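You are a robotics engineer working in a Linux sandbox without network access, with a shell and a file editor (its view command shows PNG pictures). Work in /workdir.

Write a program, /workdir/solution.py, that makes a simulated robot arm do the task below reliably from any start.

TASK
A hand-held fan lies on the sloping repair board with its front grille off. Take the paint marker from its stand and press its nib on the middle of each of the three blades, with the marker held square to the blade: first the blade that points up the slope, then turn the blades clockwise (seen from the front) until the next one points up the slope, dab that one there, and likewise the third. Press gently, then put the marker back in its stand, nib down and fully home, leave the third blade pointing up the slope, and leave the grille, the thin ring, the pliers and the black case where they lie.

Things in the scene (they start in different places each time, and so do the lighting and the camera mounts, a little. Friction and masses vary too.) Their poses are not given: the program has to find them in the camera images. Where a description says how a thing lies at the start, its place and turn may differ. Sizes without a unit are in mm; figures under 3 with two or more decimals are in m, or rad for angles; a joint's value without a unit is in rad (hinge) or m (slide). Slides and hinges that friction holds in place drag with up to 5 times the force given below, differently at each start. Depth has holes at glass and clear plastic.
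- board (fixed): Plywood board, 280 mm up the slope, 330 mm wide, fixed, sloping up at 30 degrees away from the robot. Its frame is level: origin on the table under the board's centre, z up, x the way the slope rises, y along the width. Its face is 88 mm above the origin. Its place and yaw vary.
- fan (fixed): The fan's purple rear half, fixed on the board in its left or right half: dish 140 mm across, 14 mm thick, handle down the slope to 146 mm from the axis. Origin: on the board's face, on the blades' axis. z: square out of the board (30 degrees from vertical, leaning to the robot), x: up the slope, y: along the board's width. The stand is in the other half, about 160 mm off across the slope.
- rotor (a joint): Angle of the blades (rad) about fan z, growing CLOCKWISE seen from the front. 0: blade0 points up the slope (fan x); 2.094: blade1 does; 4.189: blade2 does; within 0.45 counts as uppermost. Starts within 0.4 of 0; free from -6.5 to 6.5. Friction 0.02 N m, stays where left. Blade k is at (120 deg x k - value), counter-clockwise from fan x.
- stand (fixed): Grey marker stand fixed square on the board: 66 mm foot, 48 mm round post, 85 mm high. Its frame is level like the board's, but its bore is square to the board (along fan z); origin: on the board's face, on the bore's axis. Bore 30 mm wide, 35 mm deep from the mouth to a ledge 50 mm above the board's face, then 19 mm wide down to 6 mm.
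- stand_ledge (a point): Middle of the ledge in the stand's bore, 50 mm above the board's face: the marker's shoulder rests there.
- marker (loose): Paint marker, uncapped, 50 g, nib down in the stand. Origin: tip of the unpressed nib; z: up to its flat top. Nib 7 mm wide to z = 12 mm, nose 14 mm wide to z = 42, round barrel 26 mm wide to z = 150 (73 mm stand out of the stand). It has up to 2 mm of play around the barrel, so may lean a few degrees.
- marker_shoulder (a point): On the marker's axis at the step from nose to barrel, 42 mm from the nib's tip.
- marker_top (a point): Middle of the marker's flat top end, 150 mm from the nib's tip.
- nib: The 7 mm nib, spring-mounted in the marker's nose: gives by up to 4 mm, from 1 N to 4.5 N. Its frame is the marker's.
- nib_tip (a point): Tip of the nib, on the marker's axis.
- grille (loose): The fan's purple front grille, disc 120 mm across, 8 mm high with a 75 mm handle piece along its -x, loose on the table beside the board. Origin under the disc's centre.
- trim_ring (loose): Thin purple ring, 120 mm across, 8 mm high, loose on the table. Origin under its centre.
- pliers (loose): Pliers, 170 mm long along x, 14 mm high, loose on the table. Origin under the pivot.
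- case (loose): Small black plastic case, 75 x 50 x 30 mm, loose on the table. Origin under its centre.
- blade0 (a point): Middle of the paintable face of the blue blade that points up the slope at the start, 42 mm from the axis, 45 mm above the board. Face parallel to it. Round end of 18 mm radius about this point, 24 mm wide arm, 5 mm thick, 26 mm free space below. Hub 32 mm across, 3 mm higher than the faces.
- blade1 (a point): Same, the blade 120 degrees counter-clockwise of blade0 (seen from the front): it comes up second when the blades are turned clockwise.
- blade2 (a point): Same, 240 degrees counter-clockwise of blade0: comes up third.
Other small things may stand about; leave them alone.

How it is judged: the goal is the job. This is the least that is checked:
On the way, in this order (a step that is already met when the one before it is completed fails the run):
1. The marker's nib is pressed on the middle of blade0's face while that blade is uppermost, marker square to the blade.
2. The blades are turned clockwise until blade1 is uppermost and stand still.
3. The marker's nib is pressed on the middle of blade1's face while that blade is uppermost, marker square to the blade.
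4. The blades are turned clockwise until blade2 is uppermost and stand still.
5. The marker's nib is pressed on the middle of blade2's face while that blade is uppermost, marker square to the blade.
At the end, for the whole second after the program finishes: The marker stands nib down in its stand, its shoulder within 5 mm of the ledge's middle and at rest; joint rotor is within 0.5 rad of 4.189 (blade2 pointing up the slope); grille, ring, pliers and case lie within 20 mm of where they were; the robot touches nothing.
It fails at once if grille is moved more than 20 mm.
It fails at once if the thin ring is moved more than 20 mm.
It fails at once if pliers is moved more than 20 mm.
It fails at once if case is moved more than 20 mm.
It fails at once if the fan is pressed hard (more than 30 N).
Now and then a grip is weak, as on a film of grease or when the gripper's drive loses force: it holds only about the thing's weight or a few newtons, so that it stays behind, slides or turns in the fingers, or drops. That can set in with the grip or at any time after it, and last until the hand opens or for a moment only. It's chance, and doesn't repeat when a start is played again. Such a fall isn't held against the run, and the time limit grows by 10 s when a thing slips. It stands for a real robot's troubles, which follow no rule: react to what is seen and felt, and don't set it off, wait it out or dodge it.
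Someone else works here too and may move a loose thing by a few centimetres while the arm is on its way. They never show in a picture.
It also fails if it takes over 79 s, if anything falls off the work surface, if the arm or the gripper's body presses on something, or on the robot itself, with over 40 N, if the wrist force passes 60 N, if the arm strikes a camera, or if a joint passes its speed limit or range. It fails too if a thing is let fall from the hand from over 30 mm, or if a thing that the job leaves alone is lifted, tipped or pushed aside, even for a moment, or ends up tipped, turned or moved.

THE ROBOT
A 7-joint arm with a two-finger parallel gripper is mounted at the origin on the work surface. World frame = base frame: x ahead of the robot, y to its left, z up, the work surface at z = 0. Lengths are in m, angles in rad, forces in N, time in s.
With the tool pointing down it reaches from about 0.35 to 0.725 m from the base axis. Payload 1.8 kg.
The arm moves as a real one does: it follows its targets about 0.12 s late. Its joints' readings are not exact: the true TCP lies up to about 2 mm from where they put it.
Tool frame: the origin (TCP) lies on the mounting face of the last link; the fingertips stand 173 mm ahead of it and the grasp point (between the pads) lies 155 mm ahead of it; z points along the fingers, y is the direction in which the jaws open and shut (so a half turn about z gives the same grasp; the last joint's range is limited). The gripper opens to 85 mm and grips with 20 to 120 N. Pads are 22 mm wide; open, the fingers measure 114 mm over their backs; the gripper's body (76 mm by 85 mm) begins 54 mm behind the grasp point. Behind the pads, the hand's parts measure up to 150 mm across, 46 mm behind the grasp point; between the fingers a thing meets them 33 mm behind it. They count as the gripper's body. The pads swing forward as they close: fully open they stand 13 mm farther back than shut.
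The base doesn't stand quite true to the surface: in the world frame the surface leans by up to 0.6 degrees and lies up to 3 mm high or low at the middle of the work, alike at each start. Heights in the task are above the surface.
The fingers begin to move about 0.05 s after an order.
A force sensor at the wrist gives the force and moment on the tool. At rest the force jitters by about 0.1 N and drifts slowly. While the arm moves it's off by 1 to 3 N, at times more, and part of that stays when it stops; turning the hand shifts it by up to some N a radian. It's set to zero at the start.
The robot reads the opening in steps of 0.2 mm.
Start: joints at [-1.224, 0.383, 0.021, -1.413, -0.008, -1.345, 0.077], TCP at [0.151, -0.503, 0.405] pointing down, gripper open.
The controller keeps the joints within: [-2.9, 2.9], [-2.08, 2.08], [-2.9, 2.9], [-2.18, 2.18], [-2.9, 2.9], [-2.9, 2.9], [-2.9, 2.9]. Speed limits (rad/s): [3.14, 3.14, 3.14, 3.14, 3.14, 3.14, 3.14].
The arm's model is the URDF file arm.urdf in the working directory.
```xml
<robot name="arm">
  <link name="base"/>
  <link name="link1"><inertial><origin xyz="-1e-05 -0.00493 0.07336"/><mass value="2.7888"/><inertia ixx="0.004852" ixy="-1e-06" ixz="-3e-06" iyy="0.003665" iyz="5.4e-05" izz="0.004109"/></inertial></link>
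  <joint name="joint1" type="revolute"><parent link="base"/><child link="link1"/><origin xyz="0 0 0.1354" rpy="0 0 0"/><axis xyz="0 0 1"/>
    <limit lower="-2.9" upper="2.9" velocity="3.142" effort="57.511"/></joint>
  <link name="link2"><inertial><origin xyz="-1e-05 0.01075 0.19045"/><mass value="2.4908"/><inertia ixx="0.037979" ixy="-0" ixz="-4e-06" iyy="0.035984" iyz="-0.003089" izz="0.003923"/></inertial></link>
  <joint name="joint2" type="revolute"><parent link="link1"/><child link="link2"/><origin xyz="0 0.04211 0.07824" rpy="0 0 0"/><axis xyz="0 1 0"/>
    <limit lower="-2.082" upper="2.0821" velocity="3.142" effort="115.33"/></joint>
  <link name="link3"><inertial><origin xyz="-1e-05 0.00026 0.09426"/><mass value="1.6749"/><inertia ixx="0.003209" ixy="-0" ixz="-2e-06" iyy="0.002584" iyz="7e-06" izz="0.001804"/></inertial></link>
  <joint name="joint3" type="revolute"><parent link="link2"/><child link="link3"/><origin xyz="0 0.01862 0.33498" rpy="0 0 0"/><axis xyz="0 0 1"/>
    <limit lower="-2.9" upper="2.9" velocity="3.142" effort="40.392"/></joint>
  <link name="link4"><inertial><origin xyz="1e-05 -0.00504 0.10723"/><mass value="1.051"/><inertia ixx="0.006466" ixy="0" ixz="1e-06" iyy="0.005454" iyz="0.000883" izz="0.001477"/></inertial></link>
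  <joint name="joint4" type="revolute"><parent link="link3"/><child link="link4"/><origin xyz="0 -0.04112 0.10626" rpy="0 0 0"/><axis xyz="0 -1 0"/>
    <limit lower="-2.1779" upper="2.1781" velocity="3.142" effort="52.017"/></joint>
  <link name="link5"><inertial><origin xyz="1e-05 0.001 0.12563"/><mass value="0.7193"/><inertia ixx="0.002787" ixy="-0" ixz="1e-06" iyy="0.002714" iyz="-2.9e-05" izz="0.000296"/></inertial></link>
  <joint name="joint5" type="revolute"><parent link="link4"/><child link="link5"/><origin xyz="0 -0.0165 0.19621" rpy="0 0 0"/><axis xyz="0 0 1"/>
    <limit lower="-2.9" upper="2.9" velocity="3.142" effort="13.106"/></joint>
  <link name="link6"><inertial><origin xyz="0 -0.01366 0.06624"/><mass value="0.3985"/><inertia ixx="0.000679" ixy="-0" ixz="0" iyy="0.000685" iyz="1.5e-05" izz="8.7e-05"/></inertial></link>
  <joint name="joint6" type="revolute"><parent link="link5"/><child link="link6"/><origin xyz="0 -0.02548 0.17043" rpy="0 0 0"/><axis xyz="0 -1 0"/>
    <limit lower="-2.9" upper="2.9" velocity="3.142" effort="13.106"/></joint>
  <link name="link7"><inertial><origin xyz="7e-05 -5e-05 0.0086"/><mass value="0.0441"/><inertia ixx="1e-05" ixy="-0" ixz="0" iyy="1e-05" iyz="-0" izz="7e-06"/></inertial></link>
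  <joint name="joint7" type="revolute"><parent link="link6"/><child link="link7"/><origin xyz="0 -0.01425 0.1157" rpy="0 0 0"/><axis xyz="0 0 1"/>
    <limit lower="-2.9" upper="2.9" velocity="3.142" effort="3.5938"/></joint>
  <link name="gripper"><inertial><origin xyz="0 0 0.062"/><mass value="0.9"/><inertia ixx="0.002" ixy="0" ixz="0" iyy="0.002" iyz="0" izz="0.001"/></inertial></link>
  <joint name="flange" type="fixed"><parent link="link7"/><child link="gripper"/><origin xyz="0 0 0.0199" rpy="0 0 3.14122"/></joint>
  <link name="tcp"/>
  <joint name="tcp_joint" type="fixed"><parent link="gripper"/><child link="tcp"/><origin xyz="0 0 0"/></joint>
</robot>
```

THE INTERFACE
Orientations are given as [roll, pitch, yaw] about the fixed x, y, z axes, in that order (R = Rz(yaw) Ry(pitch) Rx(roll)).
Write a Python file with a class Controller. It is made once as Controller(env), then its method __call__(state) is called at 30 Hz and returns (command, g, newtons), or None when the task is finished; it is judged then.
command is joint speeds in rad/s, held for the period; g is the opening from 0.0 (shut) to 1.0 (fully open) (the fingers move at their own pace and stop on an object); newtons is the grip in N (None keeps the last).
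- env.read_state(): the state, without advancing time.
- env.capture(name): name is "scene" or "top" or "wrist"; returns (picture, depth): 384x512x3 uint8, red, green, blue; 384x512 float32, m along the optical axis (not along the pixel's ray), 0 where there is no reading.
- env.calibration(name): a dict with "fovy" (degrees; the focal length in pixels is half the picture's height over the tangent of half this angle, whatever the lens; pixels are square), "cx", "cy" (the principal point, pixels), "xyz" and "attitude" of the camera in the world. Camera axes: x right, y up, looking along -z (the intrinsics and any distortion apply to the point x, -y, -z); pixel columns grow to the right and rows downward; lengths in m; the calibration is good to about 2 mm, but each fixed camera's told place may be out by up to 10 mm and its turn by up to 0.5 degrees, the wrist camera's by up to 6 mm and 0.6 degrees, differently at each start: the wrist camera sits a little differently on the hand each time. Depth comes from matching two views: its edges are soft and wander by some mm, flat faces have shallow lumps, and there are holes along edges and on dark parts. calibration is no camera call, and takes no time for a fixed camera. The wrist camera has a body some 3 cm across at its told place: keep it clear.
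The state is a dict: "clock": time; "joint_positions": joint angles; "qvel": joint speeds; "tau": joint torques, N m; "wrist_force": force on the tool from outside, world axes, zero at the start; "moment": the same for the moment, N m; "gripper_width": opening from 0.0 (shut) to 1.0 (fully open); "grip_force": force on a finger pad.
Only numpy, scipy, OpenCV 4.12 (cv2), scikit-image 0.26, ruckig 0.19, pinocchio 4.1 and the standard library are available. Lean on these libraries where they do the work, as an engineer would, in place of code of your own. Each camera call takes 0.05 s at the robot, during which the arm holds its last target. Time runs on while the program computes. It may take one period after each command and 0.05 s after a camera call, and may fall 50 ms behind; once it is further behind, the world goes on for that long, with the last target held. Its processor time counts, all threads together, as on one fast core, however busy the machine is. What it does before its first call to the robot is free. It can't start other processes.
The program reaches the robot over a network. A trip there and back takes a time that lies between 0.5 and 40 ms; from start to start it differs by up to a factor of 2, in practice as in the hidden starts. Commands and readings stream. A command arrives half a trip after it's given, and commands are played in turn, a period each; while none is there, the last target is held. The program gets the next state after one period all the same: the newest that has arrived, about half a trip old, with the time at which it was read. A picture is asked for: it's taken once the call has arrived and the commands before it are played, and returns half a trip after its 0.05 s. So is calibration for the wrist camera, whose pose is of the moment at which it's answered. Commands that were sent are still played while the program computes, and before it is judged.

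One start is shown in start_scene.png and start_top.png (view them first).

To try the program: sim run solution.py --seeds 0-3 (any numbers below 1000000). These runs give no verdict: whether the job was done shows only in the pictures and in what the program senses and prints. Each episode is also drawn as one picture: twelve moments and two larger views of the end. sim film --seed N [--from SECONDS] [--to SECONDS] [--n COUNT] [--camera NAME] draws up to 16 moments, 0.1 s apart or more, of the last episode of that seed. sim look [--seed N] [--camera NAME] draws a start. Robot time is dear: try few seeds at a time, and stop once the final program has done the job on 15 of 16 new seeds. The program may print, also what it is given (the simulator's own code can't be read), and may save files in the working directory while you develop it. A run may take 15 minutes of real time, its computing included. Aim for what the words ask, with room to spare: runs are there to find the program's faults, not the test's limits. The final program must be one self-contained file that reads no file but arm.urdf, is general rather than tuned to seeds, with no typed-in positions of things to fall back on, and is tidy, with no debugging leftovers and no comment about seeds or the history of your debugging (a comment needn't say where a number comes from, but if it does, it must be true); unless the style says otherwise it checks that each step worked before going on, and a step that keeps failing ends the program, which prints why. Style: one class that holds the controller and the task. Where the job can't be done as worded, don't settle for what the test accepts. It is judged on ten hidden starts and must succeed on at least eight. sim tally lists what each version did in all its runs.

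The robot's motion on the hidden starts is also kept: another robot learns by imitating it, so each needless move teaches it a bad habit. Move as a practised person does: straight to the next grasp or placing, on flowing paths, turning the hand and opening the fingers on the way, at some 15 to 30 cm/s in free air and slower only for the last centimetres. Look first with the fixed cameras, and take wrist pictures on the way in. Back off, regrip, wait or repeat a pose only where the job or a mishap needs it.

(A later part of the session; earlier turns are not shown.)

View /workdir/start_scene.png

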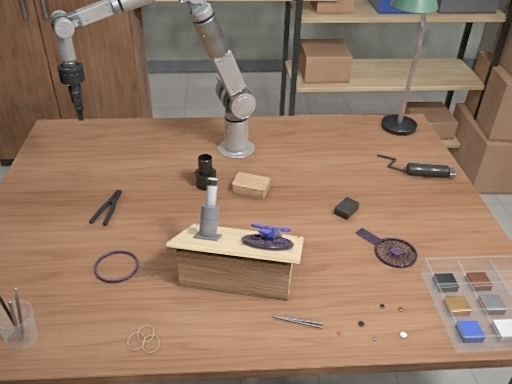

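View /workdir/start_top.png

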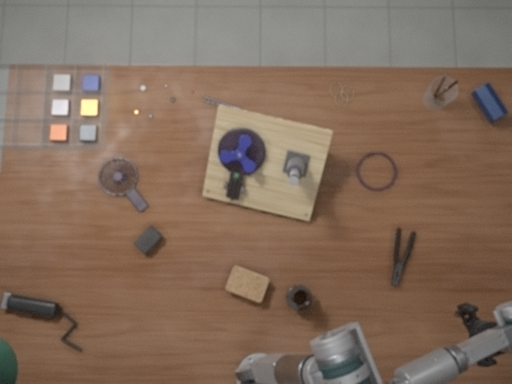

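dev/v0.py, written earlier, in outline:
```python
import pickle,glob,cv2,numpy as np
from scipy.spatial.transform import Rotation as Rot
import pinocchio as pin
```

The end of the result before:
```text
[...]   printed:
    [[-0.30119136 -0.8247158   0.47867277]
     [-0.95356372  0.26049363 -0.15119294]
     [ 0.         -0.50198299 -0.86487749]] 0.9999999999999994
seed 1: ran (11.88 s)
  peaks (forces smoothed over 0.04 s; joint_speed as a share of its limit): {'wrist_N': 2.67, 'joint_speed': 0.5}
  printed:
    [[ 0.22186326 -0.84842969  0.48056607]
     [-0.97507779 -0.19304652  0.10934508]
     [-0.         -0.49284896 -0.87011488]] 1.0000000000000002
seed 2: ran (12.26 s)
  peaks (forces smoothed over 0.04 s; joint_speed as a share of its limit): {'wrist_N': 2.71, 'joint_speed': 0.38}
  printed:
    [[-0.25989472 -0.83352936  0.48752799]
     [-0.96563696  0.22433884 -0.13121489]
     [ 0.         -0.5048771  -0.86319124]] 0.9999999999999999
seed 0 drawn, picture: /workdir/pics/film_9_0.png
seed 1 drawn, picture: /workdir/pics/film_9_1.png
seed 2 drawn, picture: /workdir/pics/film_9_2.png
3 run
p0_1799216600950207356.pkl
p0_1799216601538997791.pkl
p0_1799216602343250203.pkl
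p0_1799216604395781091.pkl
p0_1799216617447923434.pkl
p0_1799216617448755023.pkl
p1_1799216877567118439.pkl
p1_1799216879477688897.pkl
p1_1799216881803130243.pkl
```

```bash
cd /workdir; cat > dev/v2.py <<'E'
import sys;sys.path.insert(0,'dev')
from v0 import *
np.set_printoptions(precision=4,suppress=True,linewidth=160)
m=pin.buildModelFromUrdf('arm.urdf');da=m.createData()
def fk(q):
    pin.framesForwardKinematics(m,da,q);return da.oMf[m.getFrameId('tcp')].copy()
rows=[]
for i,fn in enumerate(sorted(glob.glob('data/p1*'))):
    log,pics=pickle.load(open(fn,'rb'))
    rows.append(np.hstack([p['im'][...,::-1] for p in pics if p['tag'] in('mv2','low','mv4','fanlow')]))
    for p in pics[1:]:
        c=p['cal'];Tc=pin.SE3(Rot.from_euler('xyz',c['attitude']).as_matrix(),c['xyz'])
        print(p['tag'],[p[k]['clock'] for k in 'abe'],[(fk(p[k]['joint_positions']).inverse()*Tc).translation for k in 'abe'])
    if i==0:
      for st,q,p in log[::5]:
        print(round(st['clock'],3),st['wrist_force'].round(2),(st['joint_positions']-q).round(4),(fk(st['joint_positions']).act(np.array([0,0,.155]))-p).round(4),round(st['gripper_width'],3))
      print(log[-1][1])
cv2.imwrite('pics/m.png',np.vstack(rows))
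try:
    import matplotlib;print('mpl')
except: pass
E
python3 dev/v2.py
```

View /workdir/pics/m.png

View /workdir/pics/film_9_0.png

```text
start [0.05, 0.1, 0.1] [array([ 0.0688, -0.0167,  0.0297]), array([ 0.0688, -0.0168,  0.0297]), array([ 0.0688, -0.0168,  0.0297])]
mv1 [2.1, 2.15, 2.1583] [array([ 0.0557, -0.0271,  0.0319]), array([ 0.0669, -0.0183,  0.03  ]), array([ 0.0688, -0.0168,  0.0297])]
mv2 [2.5583, 2.6083, 2.6083] [array([ 0.0625, -0.0207,  0.0316]), array([ 0.0688, -0.0168,  0.0297]), array([ 0.0688, -0.0168,  0.0297])]
hover [3.5083, 3.5583, 3.5583] [array([ 0.0685, -0.0169,  0.0298]), array([ 0.0688, -0.0168,  0.0297]), array([ 0.0688, -0.0168,  0.0297])]
mv3 [4.125, 4.175, 4.175] [array([ 0.0686, -0.0166,  0.0349]), array([ 0.0688, -0.0168,  0.0297]), array([ 0.0688, -0.0168,  0.0297])]
low [5.175, 5.225, 5.225] [array([ 0.0688, -0.0168,  0.0297]), array([ 0.0688, -0.0168,  0.0297]), array([ 0.0688, -0.0168,  0.0297])]
mv4 [6.6917, 6.75, 6.75] [array([ 0.0815, -0.0177,  0.0302]), array([ 0.0688, -0.0168,  0.0297]), array([ 0.0688, -0.0168,  0.0297])]
fan [7.65, 7.7, 7.7] [array([ 0.0687, -0.0169,  0.0298]), array([ 0.0688, -0.0168,  0.0297]), array([ 0.0688, -0.0168,  0.0297])]
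fanlow [10.5333, 10.5833, 10.5833] [array([ 0.0688, -0.0168,  0.0297]), array([ 0.0688, -0.0168,  0.0297]), array([ 0.0688, -0.0168,  0.0297])]
0.0 [0. 0. 0.] [0. 0. 0. 0. 0. 0. 0.] [-0. -0. -0.] 0.999
0.267 [ 0.06  0.06 -0.25] [-0.0022  0.0034 -0.      0.0043 -0.002  -0.0009 -0.0021] [-0.002  -0.0034 -0.0004] 0.999
0.433 [-0.14 -0.49 -0.15] [-0.0159  0.0189 -0.002   0.0254 -0.0158 -0.0067 -0.0087] [-0.0126 -0.0169 -0.0008] 0.999
0.6 [ 0.16  0.17 -0.23] [-0.0287  0.0381 -0.0049  0.0461 -0.026  -0.0112 -0.0211] [-0.0206 -0.0308 -0.0029] 0.999
0.767 [ 0.3   0.86 -1.  ] [-0.04    0.0483 -0.0075  0.0551 -0.0343 -0.0134 -0.0326] [-0.0255 -0.0391 -0.0036] 0.999
0.933 [-1.29  0.05 -0.67] [-0.0458  0.0471 -0.0099  0.0511 -0.0356 -0.0141 -0.0384] [-0.0264 -0.0408 -0.0035] 0.999
1.1 [-2.33  0.92  0.1 ] [-0.0508  0.0439 -0.0112  0.0451 -0.0348 -0.0212 -0.0437] [-0.0269 -0.0397 -0.0035] 0.999
1.267 [0.5  0.99 0.46] [-0.0567  0.04   -0.0129  0.039  -0.0334 -0.0238 -0.0495] [-0.0268 -0.0403 -0.0035] 0.999
1.433 [ 3.03  1.83 -2.02] [-0.0627  0.0353 -0.015   0.033  -0.0305 -0.0283 -0.0555] [-0.0267 -0.0409 -0.0036] 0.999
1.6 [-1.25  2.5  -1.84] [-0.0683  0.0293 -0.0174  0.0269 -0.0257 -0.034  -0.0623] [-0.0265 -0.0415 -0.0037] 0.999
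1.767 [-1.63  0.89  0.45] [-0.073   0.022  -0.0214  0.0209 -0.0185 -0.0405 -0.0707] [-0.0265 -0.0423 -0.0037] 0.999
1.933 [ 1.69  1.11 -0.41] [-0.0761  0.0134 -0.0308  0.0147 -0.0089 -0.047  -0.0785] [-0.0273 -0.045  -0.0038] 0.999
2.1 [-0.07  0.87 -0.33] [-0.0779  0.0038 -0.0335  0.0086  0.0058 -0.0523 -0.0854] [-0.0264 -0.0455 -0.0037] 0.999
2.325 [ 0.46 -0.6   1.05] [-0.0662 -0.0062 -0.0326  0.0024  0.0122 -0.0507 -0.0938] [-0.0233 -0.0417 -0.0031] 0.999
2.492 [ 0.33  0.79 -0.7 ] [-0.0484 -0.0142 -0.0274 -0.0041  0.0199 -0.0424 -0.0633] [-0.0186 -0.0306 -0.002 ] 0.999
2.708 [-0.37 -0.76  0.28] [-0.0133 -0.0114 -0.0117 -0.0058  0.0069 -0.0205 -0.0206] [-0.0095 -0.0104 -0.0009] 0.999
2.875 [-0.21  1.02 -0.09] [-0.0014 -0.0047 -0.0065 -0.0002 -0.0018 -0.008   0.0001] [-0.0029 -0.0038  0.0009] 0.999
3.042 [-0.37 -0.18 -0.13] [ 0.0004 -0.0015 -0.0065  0.0023 -0.0066 -0.0044  0.005 ] [-0.0008 -0.0042  0.0013] 0.999
3.208 [ 0.28  0.08 -0.71] [ 0.0004 -0.0004 -0.0098  0.0032 -0.0067 -0.0035  0.0051] [-0.0003 -0.0057  0.0014] 0.999
3.375 [-0.52  0.11 -0.17] [-0.0048 -0.0002 -0.0102  0.0034 -0.0072 -0.0031  0.0051] [-0.0001 -0.0083  0.0015] 0.999
3.592 [ 0.11  0.41 -0.39] [-0.0045 -0.     -0.0058  0.0039 -0.007  -0.0031  0.0051] [ 0.0003 -0.0061  0.0017] 0.999
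3.758 [ 0.05  0.23 -0.46] [-0.0065 -0.0051 -0.0068  0.0085 -0.0058 -0.0116  0.0033] [-0.002  -0.0072  0.007 ] 0.999
3.925 [-1.25 -0.03 -0.51] [-0.0082 -0.0159 -0.007   0.0207 -0.0027 -0.0289 -0.0008] [-0.0038 -0.0069  0.0164] 0.999
4.092 [-0.06  0.19 -0.45] [-0.0068 -0.0182 -0.0067  0.0178 -0.001  -0.0327 -0.0014] [-0.0054 -0.0059  0.0156] 0.999
4.308 [ 0.83 -0.23  0.33] [-0.0046 -0.017  -0.0065  0.0138 -0.0022 -0.0284 -0.0008] [-0.0048 -0.0053  0.0131] 0.999
4.475 [0.01 0.06 0.02] [-0.0024 -0.0082 -0.0057  0.008  -0.0036 -0.0156  0.0017] [-0.0017 -0.0042  0.006 ] 0.999
4.642 [ 0.07 -0.05  0.18] [-0.0004 -0.0005 -0.0053  0.0042 -0.0065 -0.0038  0.0042] [ 0.0005 -0.0038  0.0019] 0.999
4.808 [-0.32  0.12  0.18] [-0.0002 -0.0002 -0.0052  0.004  -0.0068 -0.0027  0.0044] [ 0.0008 -0.0038  0.0018] 0.999
4.975 [-0.32 -0.04  0.25] [-0.0002 -0.0002 -0.0053  0.0039 -0.0069 -0.0027  0.0044] [ 0.0007 -0.0038  0.0018] 0.999
5.142 [-0.22 -0.04  0.3 ] [-0.0002 -0.0002 -0.0053  0.0039 -0.0069 -0.0026  0.0044] [ 0.0007 -0.0038  0.0017] 0.999
5.358 [-0.37  0.12  0.2 ] [ 0.0003  0.002  -0.0051  0.0029 -0.0075  0.0004  0.0051] [ 0.0018 -0.0035 -0.0003] 0.883
5.525 [0.69 0.1  0.33] [ 0.0046  0.0167 -0.004  -0.0057 -0.0117  0.0181  0.0093] [ 0.005  -0.0021 -0.0104] 0.605
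5.692 [-0.37 -0.09 -0.61] [ 0.0057  0.0172 -0.0024 -0.0087 -0.0123  0.0216  0.0095] [ 0.0047 -0.0013 -0.0107] 0.316
5.858 [-0.21 -0.2   0.4 ] [ 0.0044  0.0032 -0.003  -0.0021 -0.0104  0.0058  0.0095] [ 0.0004 -0.0007 -0.0016] 0.31
6.025 [-0.49 -0.03  0.18] [ 0.0228 -0.0146 -0.0013 -0.0108 -0.0184  0.0016  0.0321] [-0.0073  0.0102  0.0018] 0.31
6.192 [-0.54  2.9   0.08] [ 0.0457 -0.0335  0.0116 -0.0304 -0.0269  0.0077  0.0621] [-0.0148  0.0288  0.002 ] 0.31
6.358 [-0.75  1.12 -0.62] [ 0.0522 -0.0449  0.0089 -0.0449 -0.0314  0.0141  0.0664] [-0.0182  0.0326  0.0018] 0.31
6.525 [ 0.31 -0.3   0.2 ] [ 0.0458 -0.0466  0.0062 -0.0498 -0.0264  0.0172  0.052 ] [-0.0175  0.0306  0.0017] 0.31
6.692 [-1.05 -1.81  1.52] [ 0.0258 -0.0349  0.0021 -0.0381 -0.0196  0.014   0.03  ] [-0.0124  0.0171  0.0017] 0.31
6.917 [-1.5   1.85 -0.37] [ 0.0066 -0.0128 -0.0021 -0.0112 -0.0039  0.0027  0.0124] [-0.0042  0.0036  0.0019] 0.31
7.083 [-0.07  0.31  0.4 ] [ 0.0034 -0.002   0.001   0.0019 -0.0052 -0.002   0.0047] [0.0002 0.0014 0.0017] 0.31
7.25 [-0.22 -0.07 -0.06] [-0.0017 -0.0005 -0.003   0.0037 -0.0061 -0.0027  0.0039] [-0.0006 -0.0039  0.0016] 0.31
7.417 [-0.39 -0.07 -0.04] [-0.0017 -0.0003 -0.0121  0.0037 -0.0063 -0.0028  0.0039] [-0.0022 -0.0086  0.0014] 0.31
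7.583 [-0.42 -0.07  0.2 ] [-0.0017 -0.0001 -0.011   0.0038 -0.0064 -0.0027  0.0039] [-0.0019 -0.008   0.0013] 0.31
7.8 [-0.25 -0.05  0.55] [-0.002  -0.0007 -0.0096  0.0041 -0.0062 -0.0039  0.0038] [-0.0023 -0.0074  0.0023] 0.31
7.967 [0.32 0.27 0.66] [-0.0051 -0.0088 -0.0112  0.01   -0.0045 -0.0183  0.003 ] [-0.006  -0.0085  0.0098] 0.31
8.133 [ 0.18 -0.06  0.36] [-0.0067 -0.0135 -0.0109  0.0152 -0.0064 -0.0238  0.0027] [-0.0057 -0.0095  0.0139] 0.31
8.3 [-0.87  0.7   0.64] [-0.0028 -0.0055 -0.0025  0.0084 -0.0051 -0.0123  0.0036] [-0.0016 -0.0034  0.0058] 0.31
8.467 [-0.04  0.22 -0.24] [ 0.0033 -0.0016  0.0011  0.0055 -0.0056 -0.0055  0.0042] [0.0006 0.0013 0.003 ] 0.31
8.633 [-0.42  0.62  0.25] [ 0.0019 -0.0019 -0.0017  0.0049 -0.0066 -0.0052  0.0043] [-0.0002 -0.0012  0.0029] 0.31
8.8 [-0.08 -0.06 -0.12] [-0.0029 -0.0018 -0.0064  0.0047 -0.007  -0.0052  0.0042] [-0.0017 -0.0064  0.0027] 0.31
8.967 [-0.69 -0.64 -0.08] [-0.0037 -0.0018 -0.013   0.0045 -0.0083 -0.0052  0.0042] [-0.003  -0.0106  0.0025] 0.31
9.133 [-0.46 -0.02  0.38] [-0.0023 -0.0017 -0.0092  0.0045 -0.0063 -0.0052  0.0042] [-0.0021 -0.0074  0.0026] 0.31
9.3 [0.05 0.53 0.2 ] [-0.0012 -0.0017 -0.0054  0.0044 -0.0061 -0.0052  0.0042] [-0.0013 -0.0047  0.0026] 0.31
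9.467 [-0.29  0.25  0.03] [-0.0009 -0.0018 -0.0047  0.0044 -0.0065 -0.0051  0.0042] [-0.0011 -0.0042  0.0026] 0.31
9.633 [-0.23  0.14  0.16] [-0.0008 -0.0017 -0.0047  0.0044 -0.0065 -0.0051  0.0042] [-0.0011 -0.0042  0.0026] 0.31
9.8 [-0.41 -0.15  0.87] [-0.0009 -0.0017 -0.0048  0.0044 -0.0065 -0.0051  0.0042] [-0.0011 -0.0043  0.0026] 0.31
9.967 [-0.52  0.02 -0.21] [-0.0004 -0.0004 -0.0048  0.0039 -0.0066 -0.0033  0.0044] [-0.0006 -0.0042  0.0015] 0.31
10.133 [-0.5   0.    0.16] [-0.0002 -0.     -0.0049  0.0038 -0.0068 -0.0028  0.0044] [-0.0005 -0.0042  0.0013] 0.31
10.3 [-0.37 -0.03  0.11] [-0.0003 -0.     -0.0048  0.0039 -0.0068 -0.0027  0.0044] [-0.0004 -0.0042  0.0013] 0.31
10.467 [-0.35 -0.03  0.04] [-0.0003 -0.0001 -0.0048  0.0038 -0.0068 -0.0027  0.0045] [-0.0005 -0.0042  0.0013] 0.31
[-0.3912  0.2386  0.1767 -1.6374  0.2428 -0.8148  0.992 ]
start [0.05, 0.1, 0.1] [array([ 0.0688, -0.0167,  0.0297]), array([ 0.0688, -0.0168,  0.0297]), array([ 0.0688, -0.0168,  0.0297])]
mv1 [2.3667, 2.4167, 2.4167] [array([ 0.0546, -0.0197,  0.0293]), array([ 0.0688, -0.0168,  0.0297]), array([ 0.0688, -0.0168,  0.0297])]
mv2 [2.8167, 2.8667, 2.875] [array([ 0.0564, -0.0164,  0.0298]), array([ 0.0675, -0.0168,  0.0297]), array([ 0.0688, -0.0168,  0.0297])]
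hover [3.775, 3.825, 3.825] [array([ 0.0694, -0.017 ,  0.0298]), array([ 0.0688, -0.0168,  0.0297]), array([ 0.0688, -0.0168,  0.0297])]
mv3 [4.3917, 4.4417, 4.4417] [array([ 0.0689, -0.0166,  0.0349]), array([ 0.0688, -0.0168,  0.0297]), array([ 0.0688, -0.0168,  0.0297])]
low [5.4417, 5.4917, 5.4917] [array([ 0.0688, -0.0168,  0.0297]), array([ 0.0689, -0.0168,  0.0297]), array([ 0.0689, -0.0168,  0.0297])]
mv4 [6.9583, 7.0083, 7.0083] [array([ 0.0811, -0.0189,  0.0307]), array([ 0.0688, -0.0168,  0.0297]), array([ 0.0688, -0.0168,  0.0297])]
fan [7.9083, 7.9583, 7.9583] [array([ 0.069 , -0.0168,  0.0297]), array([ 0.0688, -0.0168,  0.0297]), array([ 0.0688, -0.0168,  0.0297])]
fanlow [10.7917, 10.8417, 10.85] [array([ 0.0688, -0.0168,  0.0297]), array([ 0.0688, -0.0168,  0.0297]), array([ 0.0688, -0.0168,  0.0297])]
start [0.05, 0.1, 0.1] [array([ 0.0688, -0.0167,  0.0297]), array([ 0.0688, -0.0168,  0.0297]), array([ 0.0688, -0.0168,  0.0297])]
mv1 [2.4667, 2.525, 2.525] [array([ 0.0536, -0.0227,  0.0306]), array([ 0.0688, -0.0168,  0.0297]), array([ 0.0688, -0.0168,  0.0297])]
mv2 [2.925, 2.975, 2.975] [array([ 0.058 , -0.0176,  0.0307]), array([ 0.0688, -0.0168,  0.0297]), array([ 0.0688, -0.0168,  0.0297])]
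hover [3.875, 3.925, 3.925] [array([ 0.0688, -0.0168,  0.0297]), array([ 0.0688, -0.0168,  0.0297]), array([ 0.0688, -0.0168,  0.0297])]
mv3 [4.4917, 4.5417, 4.55] [array([ 0.0693, -0.0165,  0.0358]), array([ 0.0689, -0.0167,  0.0306]), array([ 0.0688, -0.0168,  0.0297])]
low [5.55, 5.6, 5.6] [array([ 0.0688, -0.0168,  0.0297]), array([ 0.0689, -0.0168,  0.0297]), array([ 0.0689, -0.0168,  0.0297])]
mv4 [7.0667, 7.1167, 7.1167] [array([ 0.0805, -0.019 ,  0.0304]), array([ 0.0688, -0.0168,  0.0297]), array([ 0.0688, -0.0168,  0.0297])]
fan [8.0167, 8.0667, 8.0667] [array([ 0.0692, -0.0167,  0.0298]), array([ 0.0688, -0.0168,  0.0297]), array([ 0.0688, -0.0168,  0.0297])]
fanlow [10.9, 10.9583, 10.9583] [array([ 0.0688, -0.0168,  0.0297]), array([ 0.0688, -0.0168,  0.0297]), array([ 0.0688, -0.0168,  0.0297])]
```

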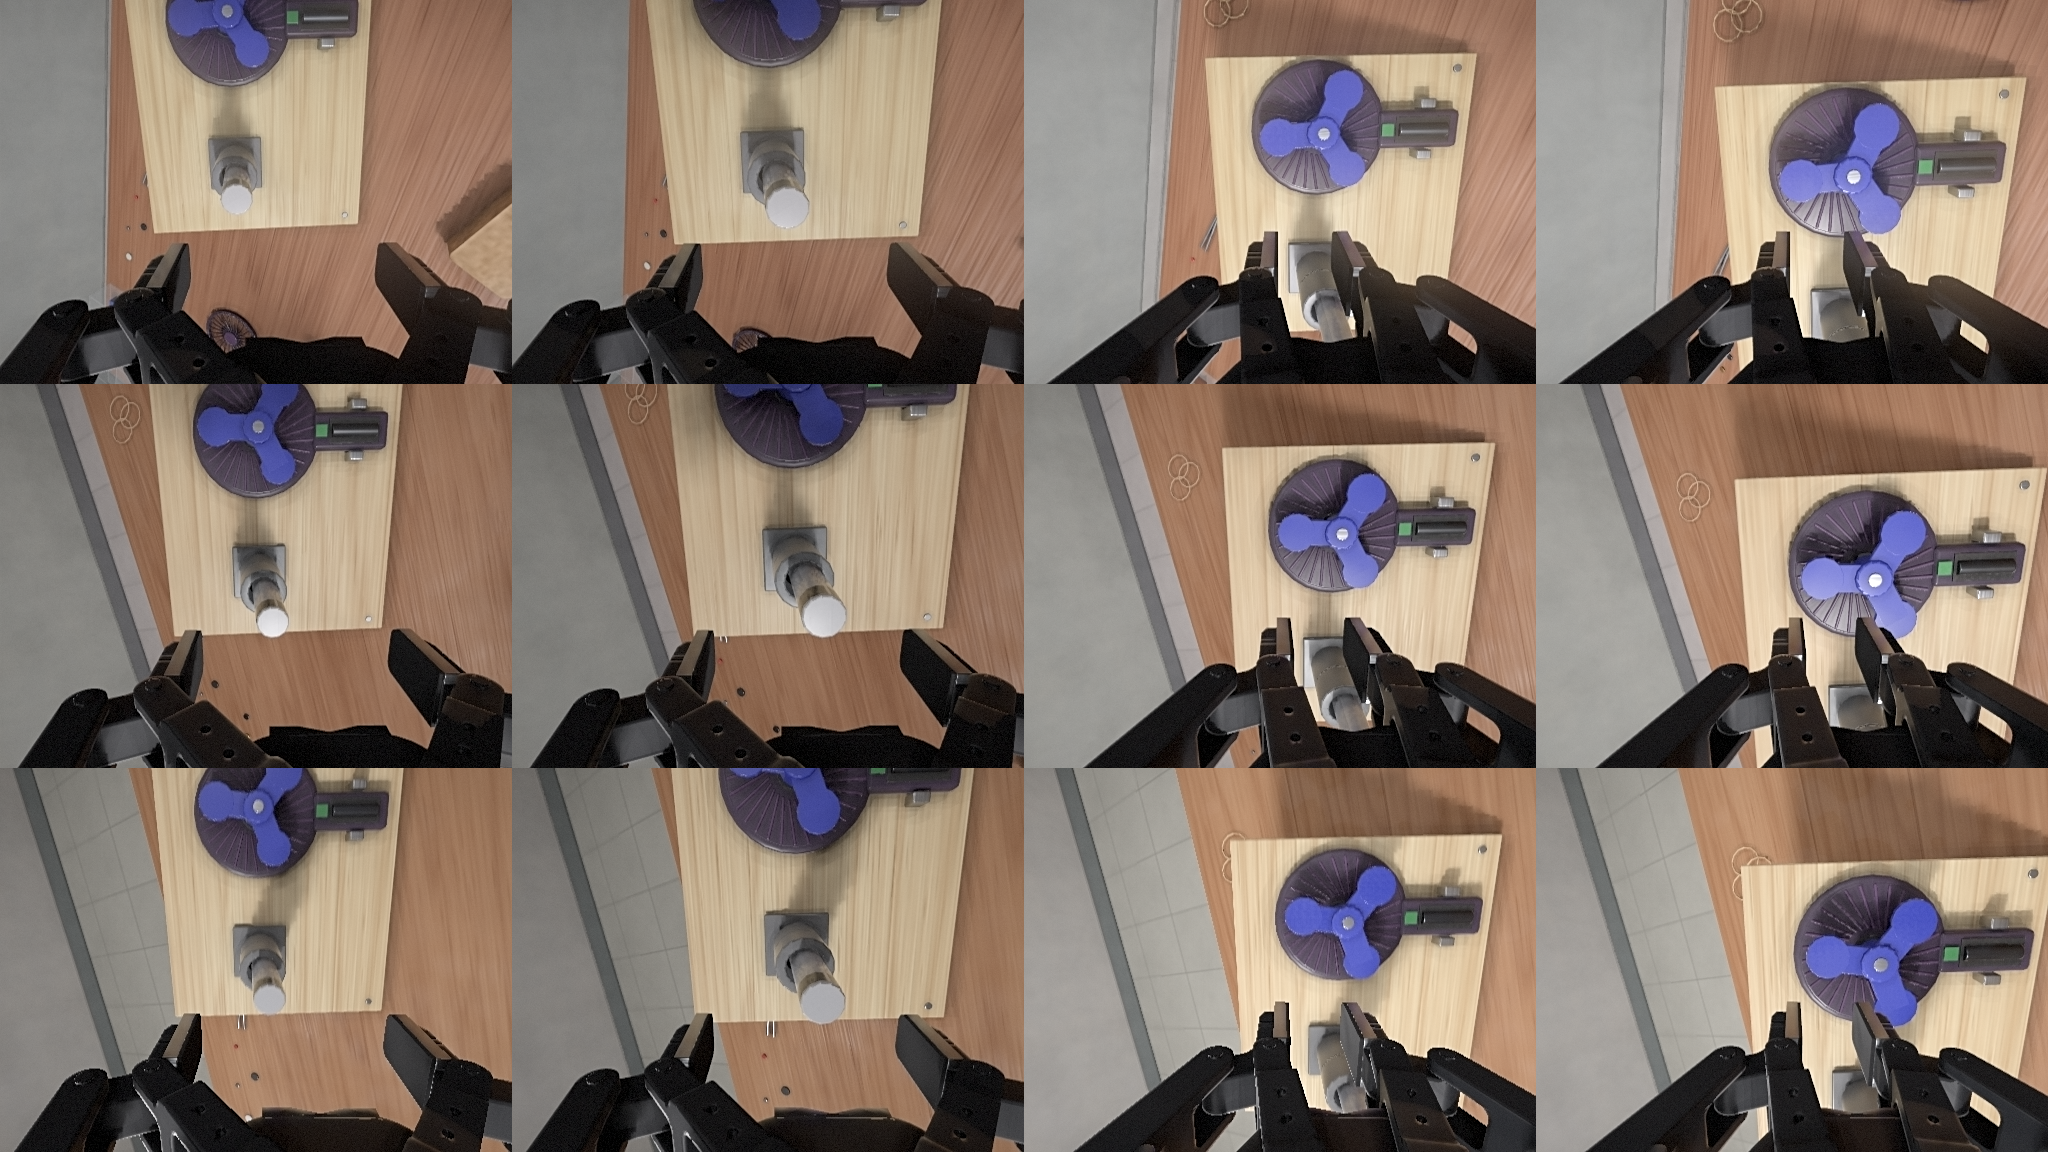

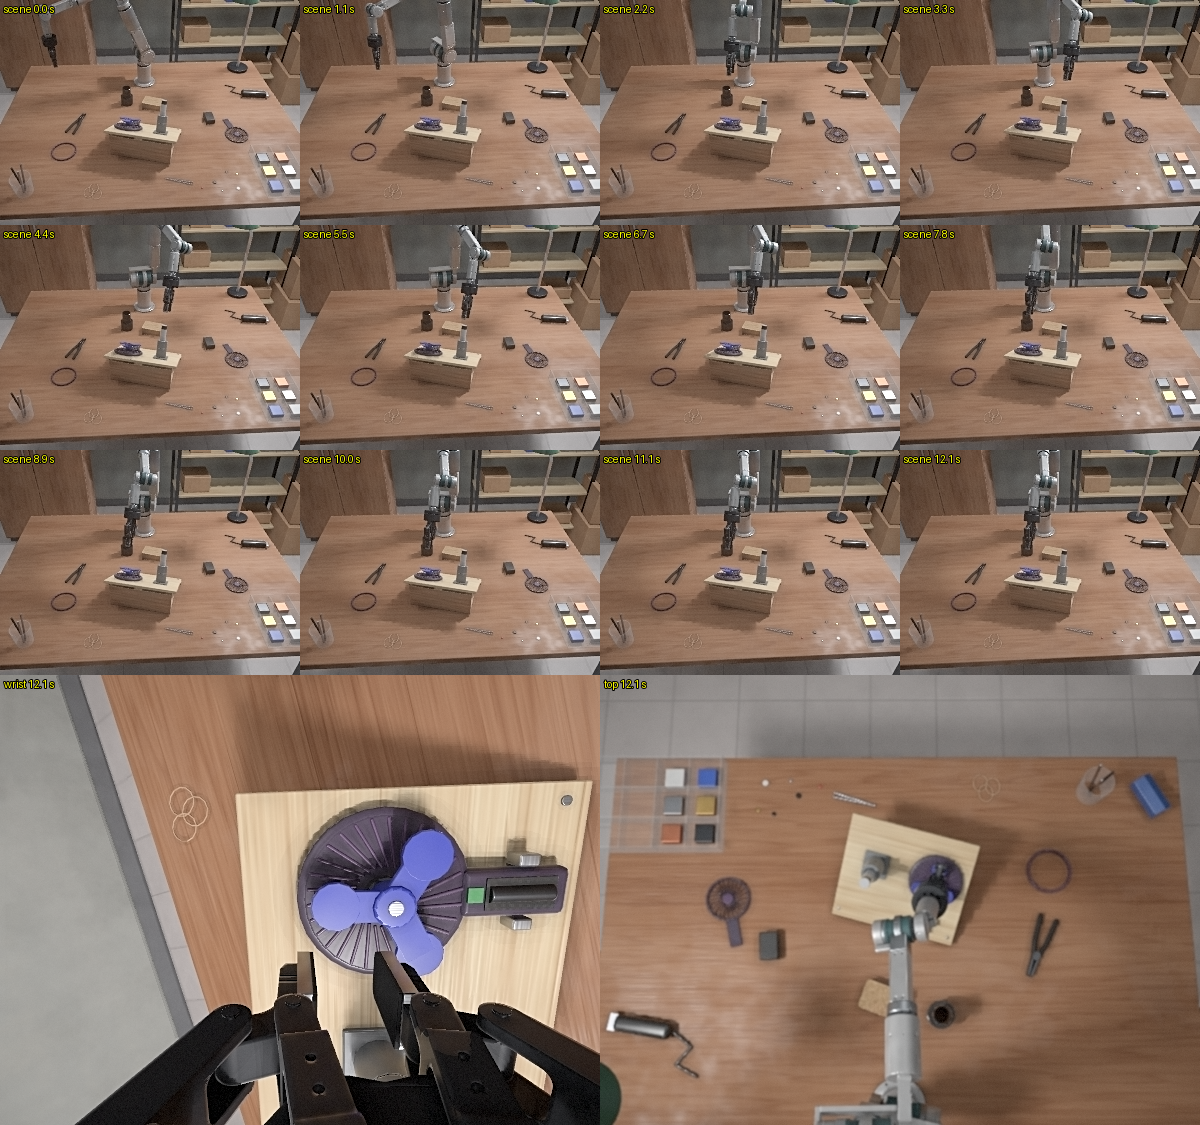

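```bash
cd /workdir; cat > dev/plot.py <<'E'
import cv2,numpy as np
COL=[(0,0,220),(0,160,0),(220,0,0),(0,160,200),(200,0,200),(160,160,0),(0,0,0)]
def plot(panels,fn,W=1800,H=240):
    out=[]
    for name,t,Y,lim in panels:
        im=np.full((H,W,3),255,np.uint8);Y=np.asarray(Y,float).reshape(len(t),-1);t=np.asarray(t)
        lo,hi=lim or (Y.min(),Y.max()+1e-9)
        X=lambda a:(a-t[0])/(t[-1]-t[0])*(W-60)+55
        Z=lambda a:H-10-(a-lo)/(hi-lo)*(H-20)
        for k in range(int(np.ceil(t[0])),int(t[-1])+1):
            cv2.line(im,(int(X(k)),0),(int(X(k)),H),(220,220,220));cv2.putText(im,str(k),(int(X(k)),H-2),0,.4,(0,0,0))
        for a in np.linspace(lo,hi,5):
            cv2.line(im,(50,int(Z(a))),(W,int(Z(a))),(220,220,220));cv2.putText(im,f'{a:.3g}',(0,int(Z(a))+4),0,.4,(0,0,0))
        for j in range(Y.shape[1]):
            cv2.polylines(im,[np.c_[X(t),np.clip(Z(Y[:,j]),-50,H+50)].astype(np.int32)],False,COL[j],1,cv2.LINE_AA)
        cv2.putText(im,name,(70,15),0,.5,(0,0,0));out.append(im)
    cv2.imwrite(fn,np.vstack(out))
E
cat > dev/v3.py <<'E'
import sys;sys.path.insert(0,'dev')
from v0 import *;from plot import plot
q0=np.array([-1.224, 0.383, 0.021, -1.413, -0.008, -1.345, 0.077])
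pan=[]
for i,fn in enumerate(sorted(glob.glob('data/p1*'))):
    log,pics=pickle.load(open(fn,'rb'))
    t=np.array([l[0]['clock'] for l in log]);q=np.array([l[0]['joint_positions'] for l in log]);qc=np.array([l[1] for l in log]);qc=qc-qc[0]+q0
    qd=np.c_[[np.interp(t-0.15,t,qc[:,j]) for j in range(7)]].T
    pan.append(('q-qc(delay)',t,q-qd,(-.012,.012)))
    if i==0:
        pan.append(('qc',t,(qc-qc[-1])[:,[0,2]],(-.1,.1)))
        pan.append(('tau',t,np.array([l[0]['tau'] for l in log])[:,[0,2]],None))
        pan.append(('F',t,np.array([l[0]['wrist_force'] for l in log]),(-3,3)))
plot(pan,'pics/m.png')
E
python3 dev/v3.py
```

View /workdir/pics/m.png

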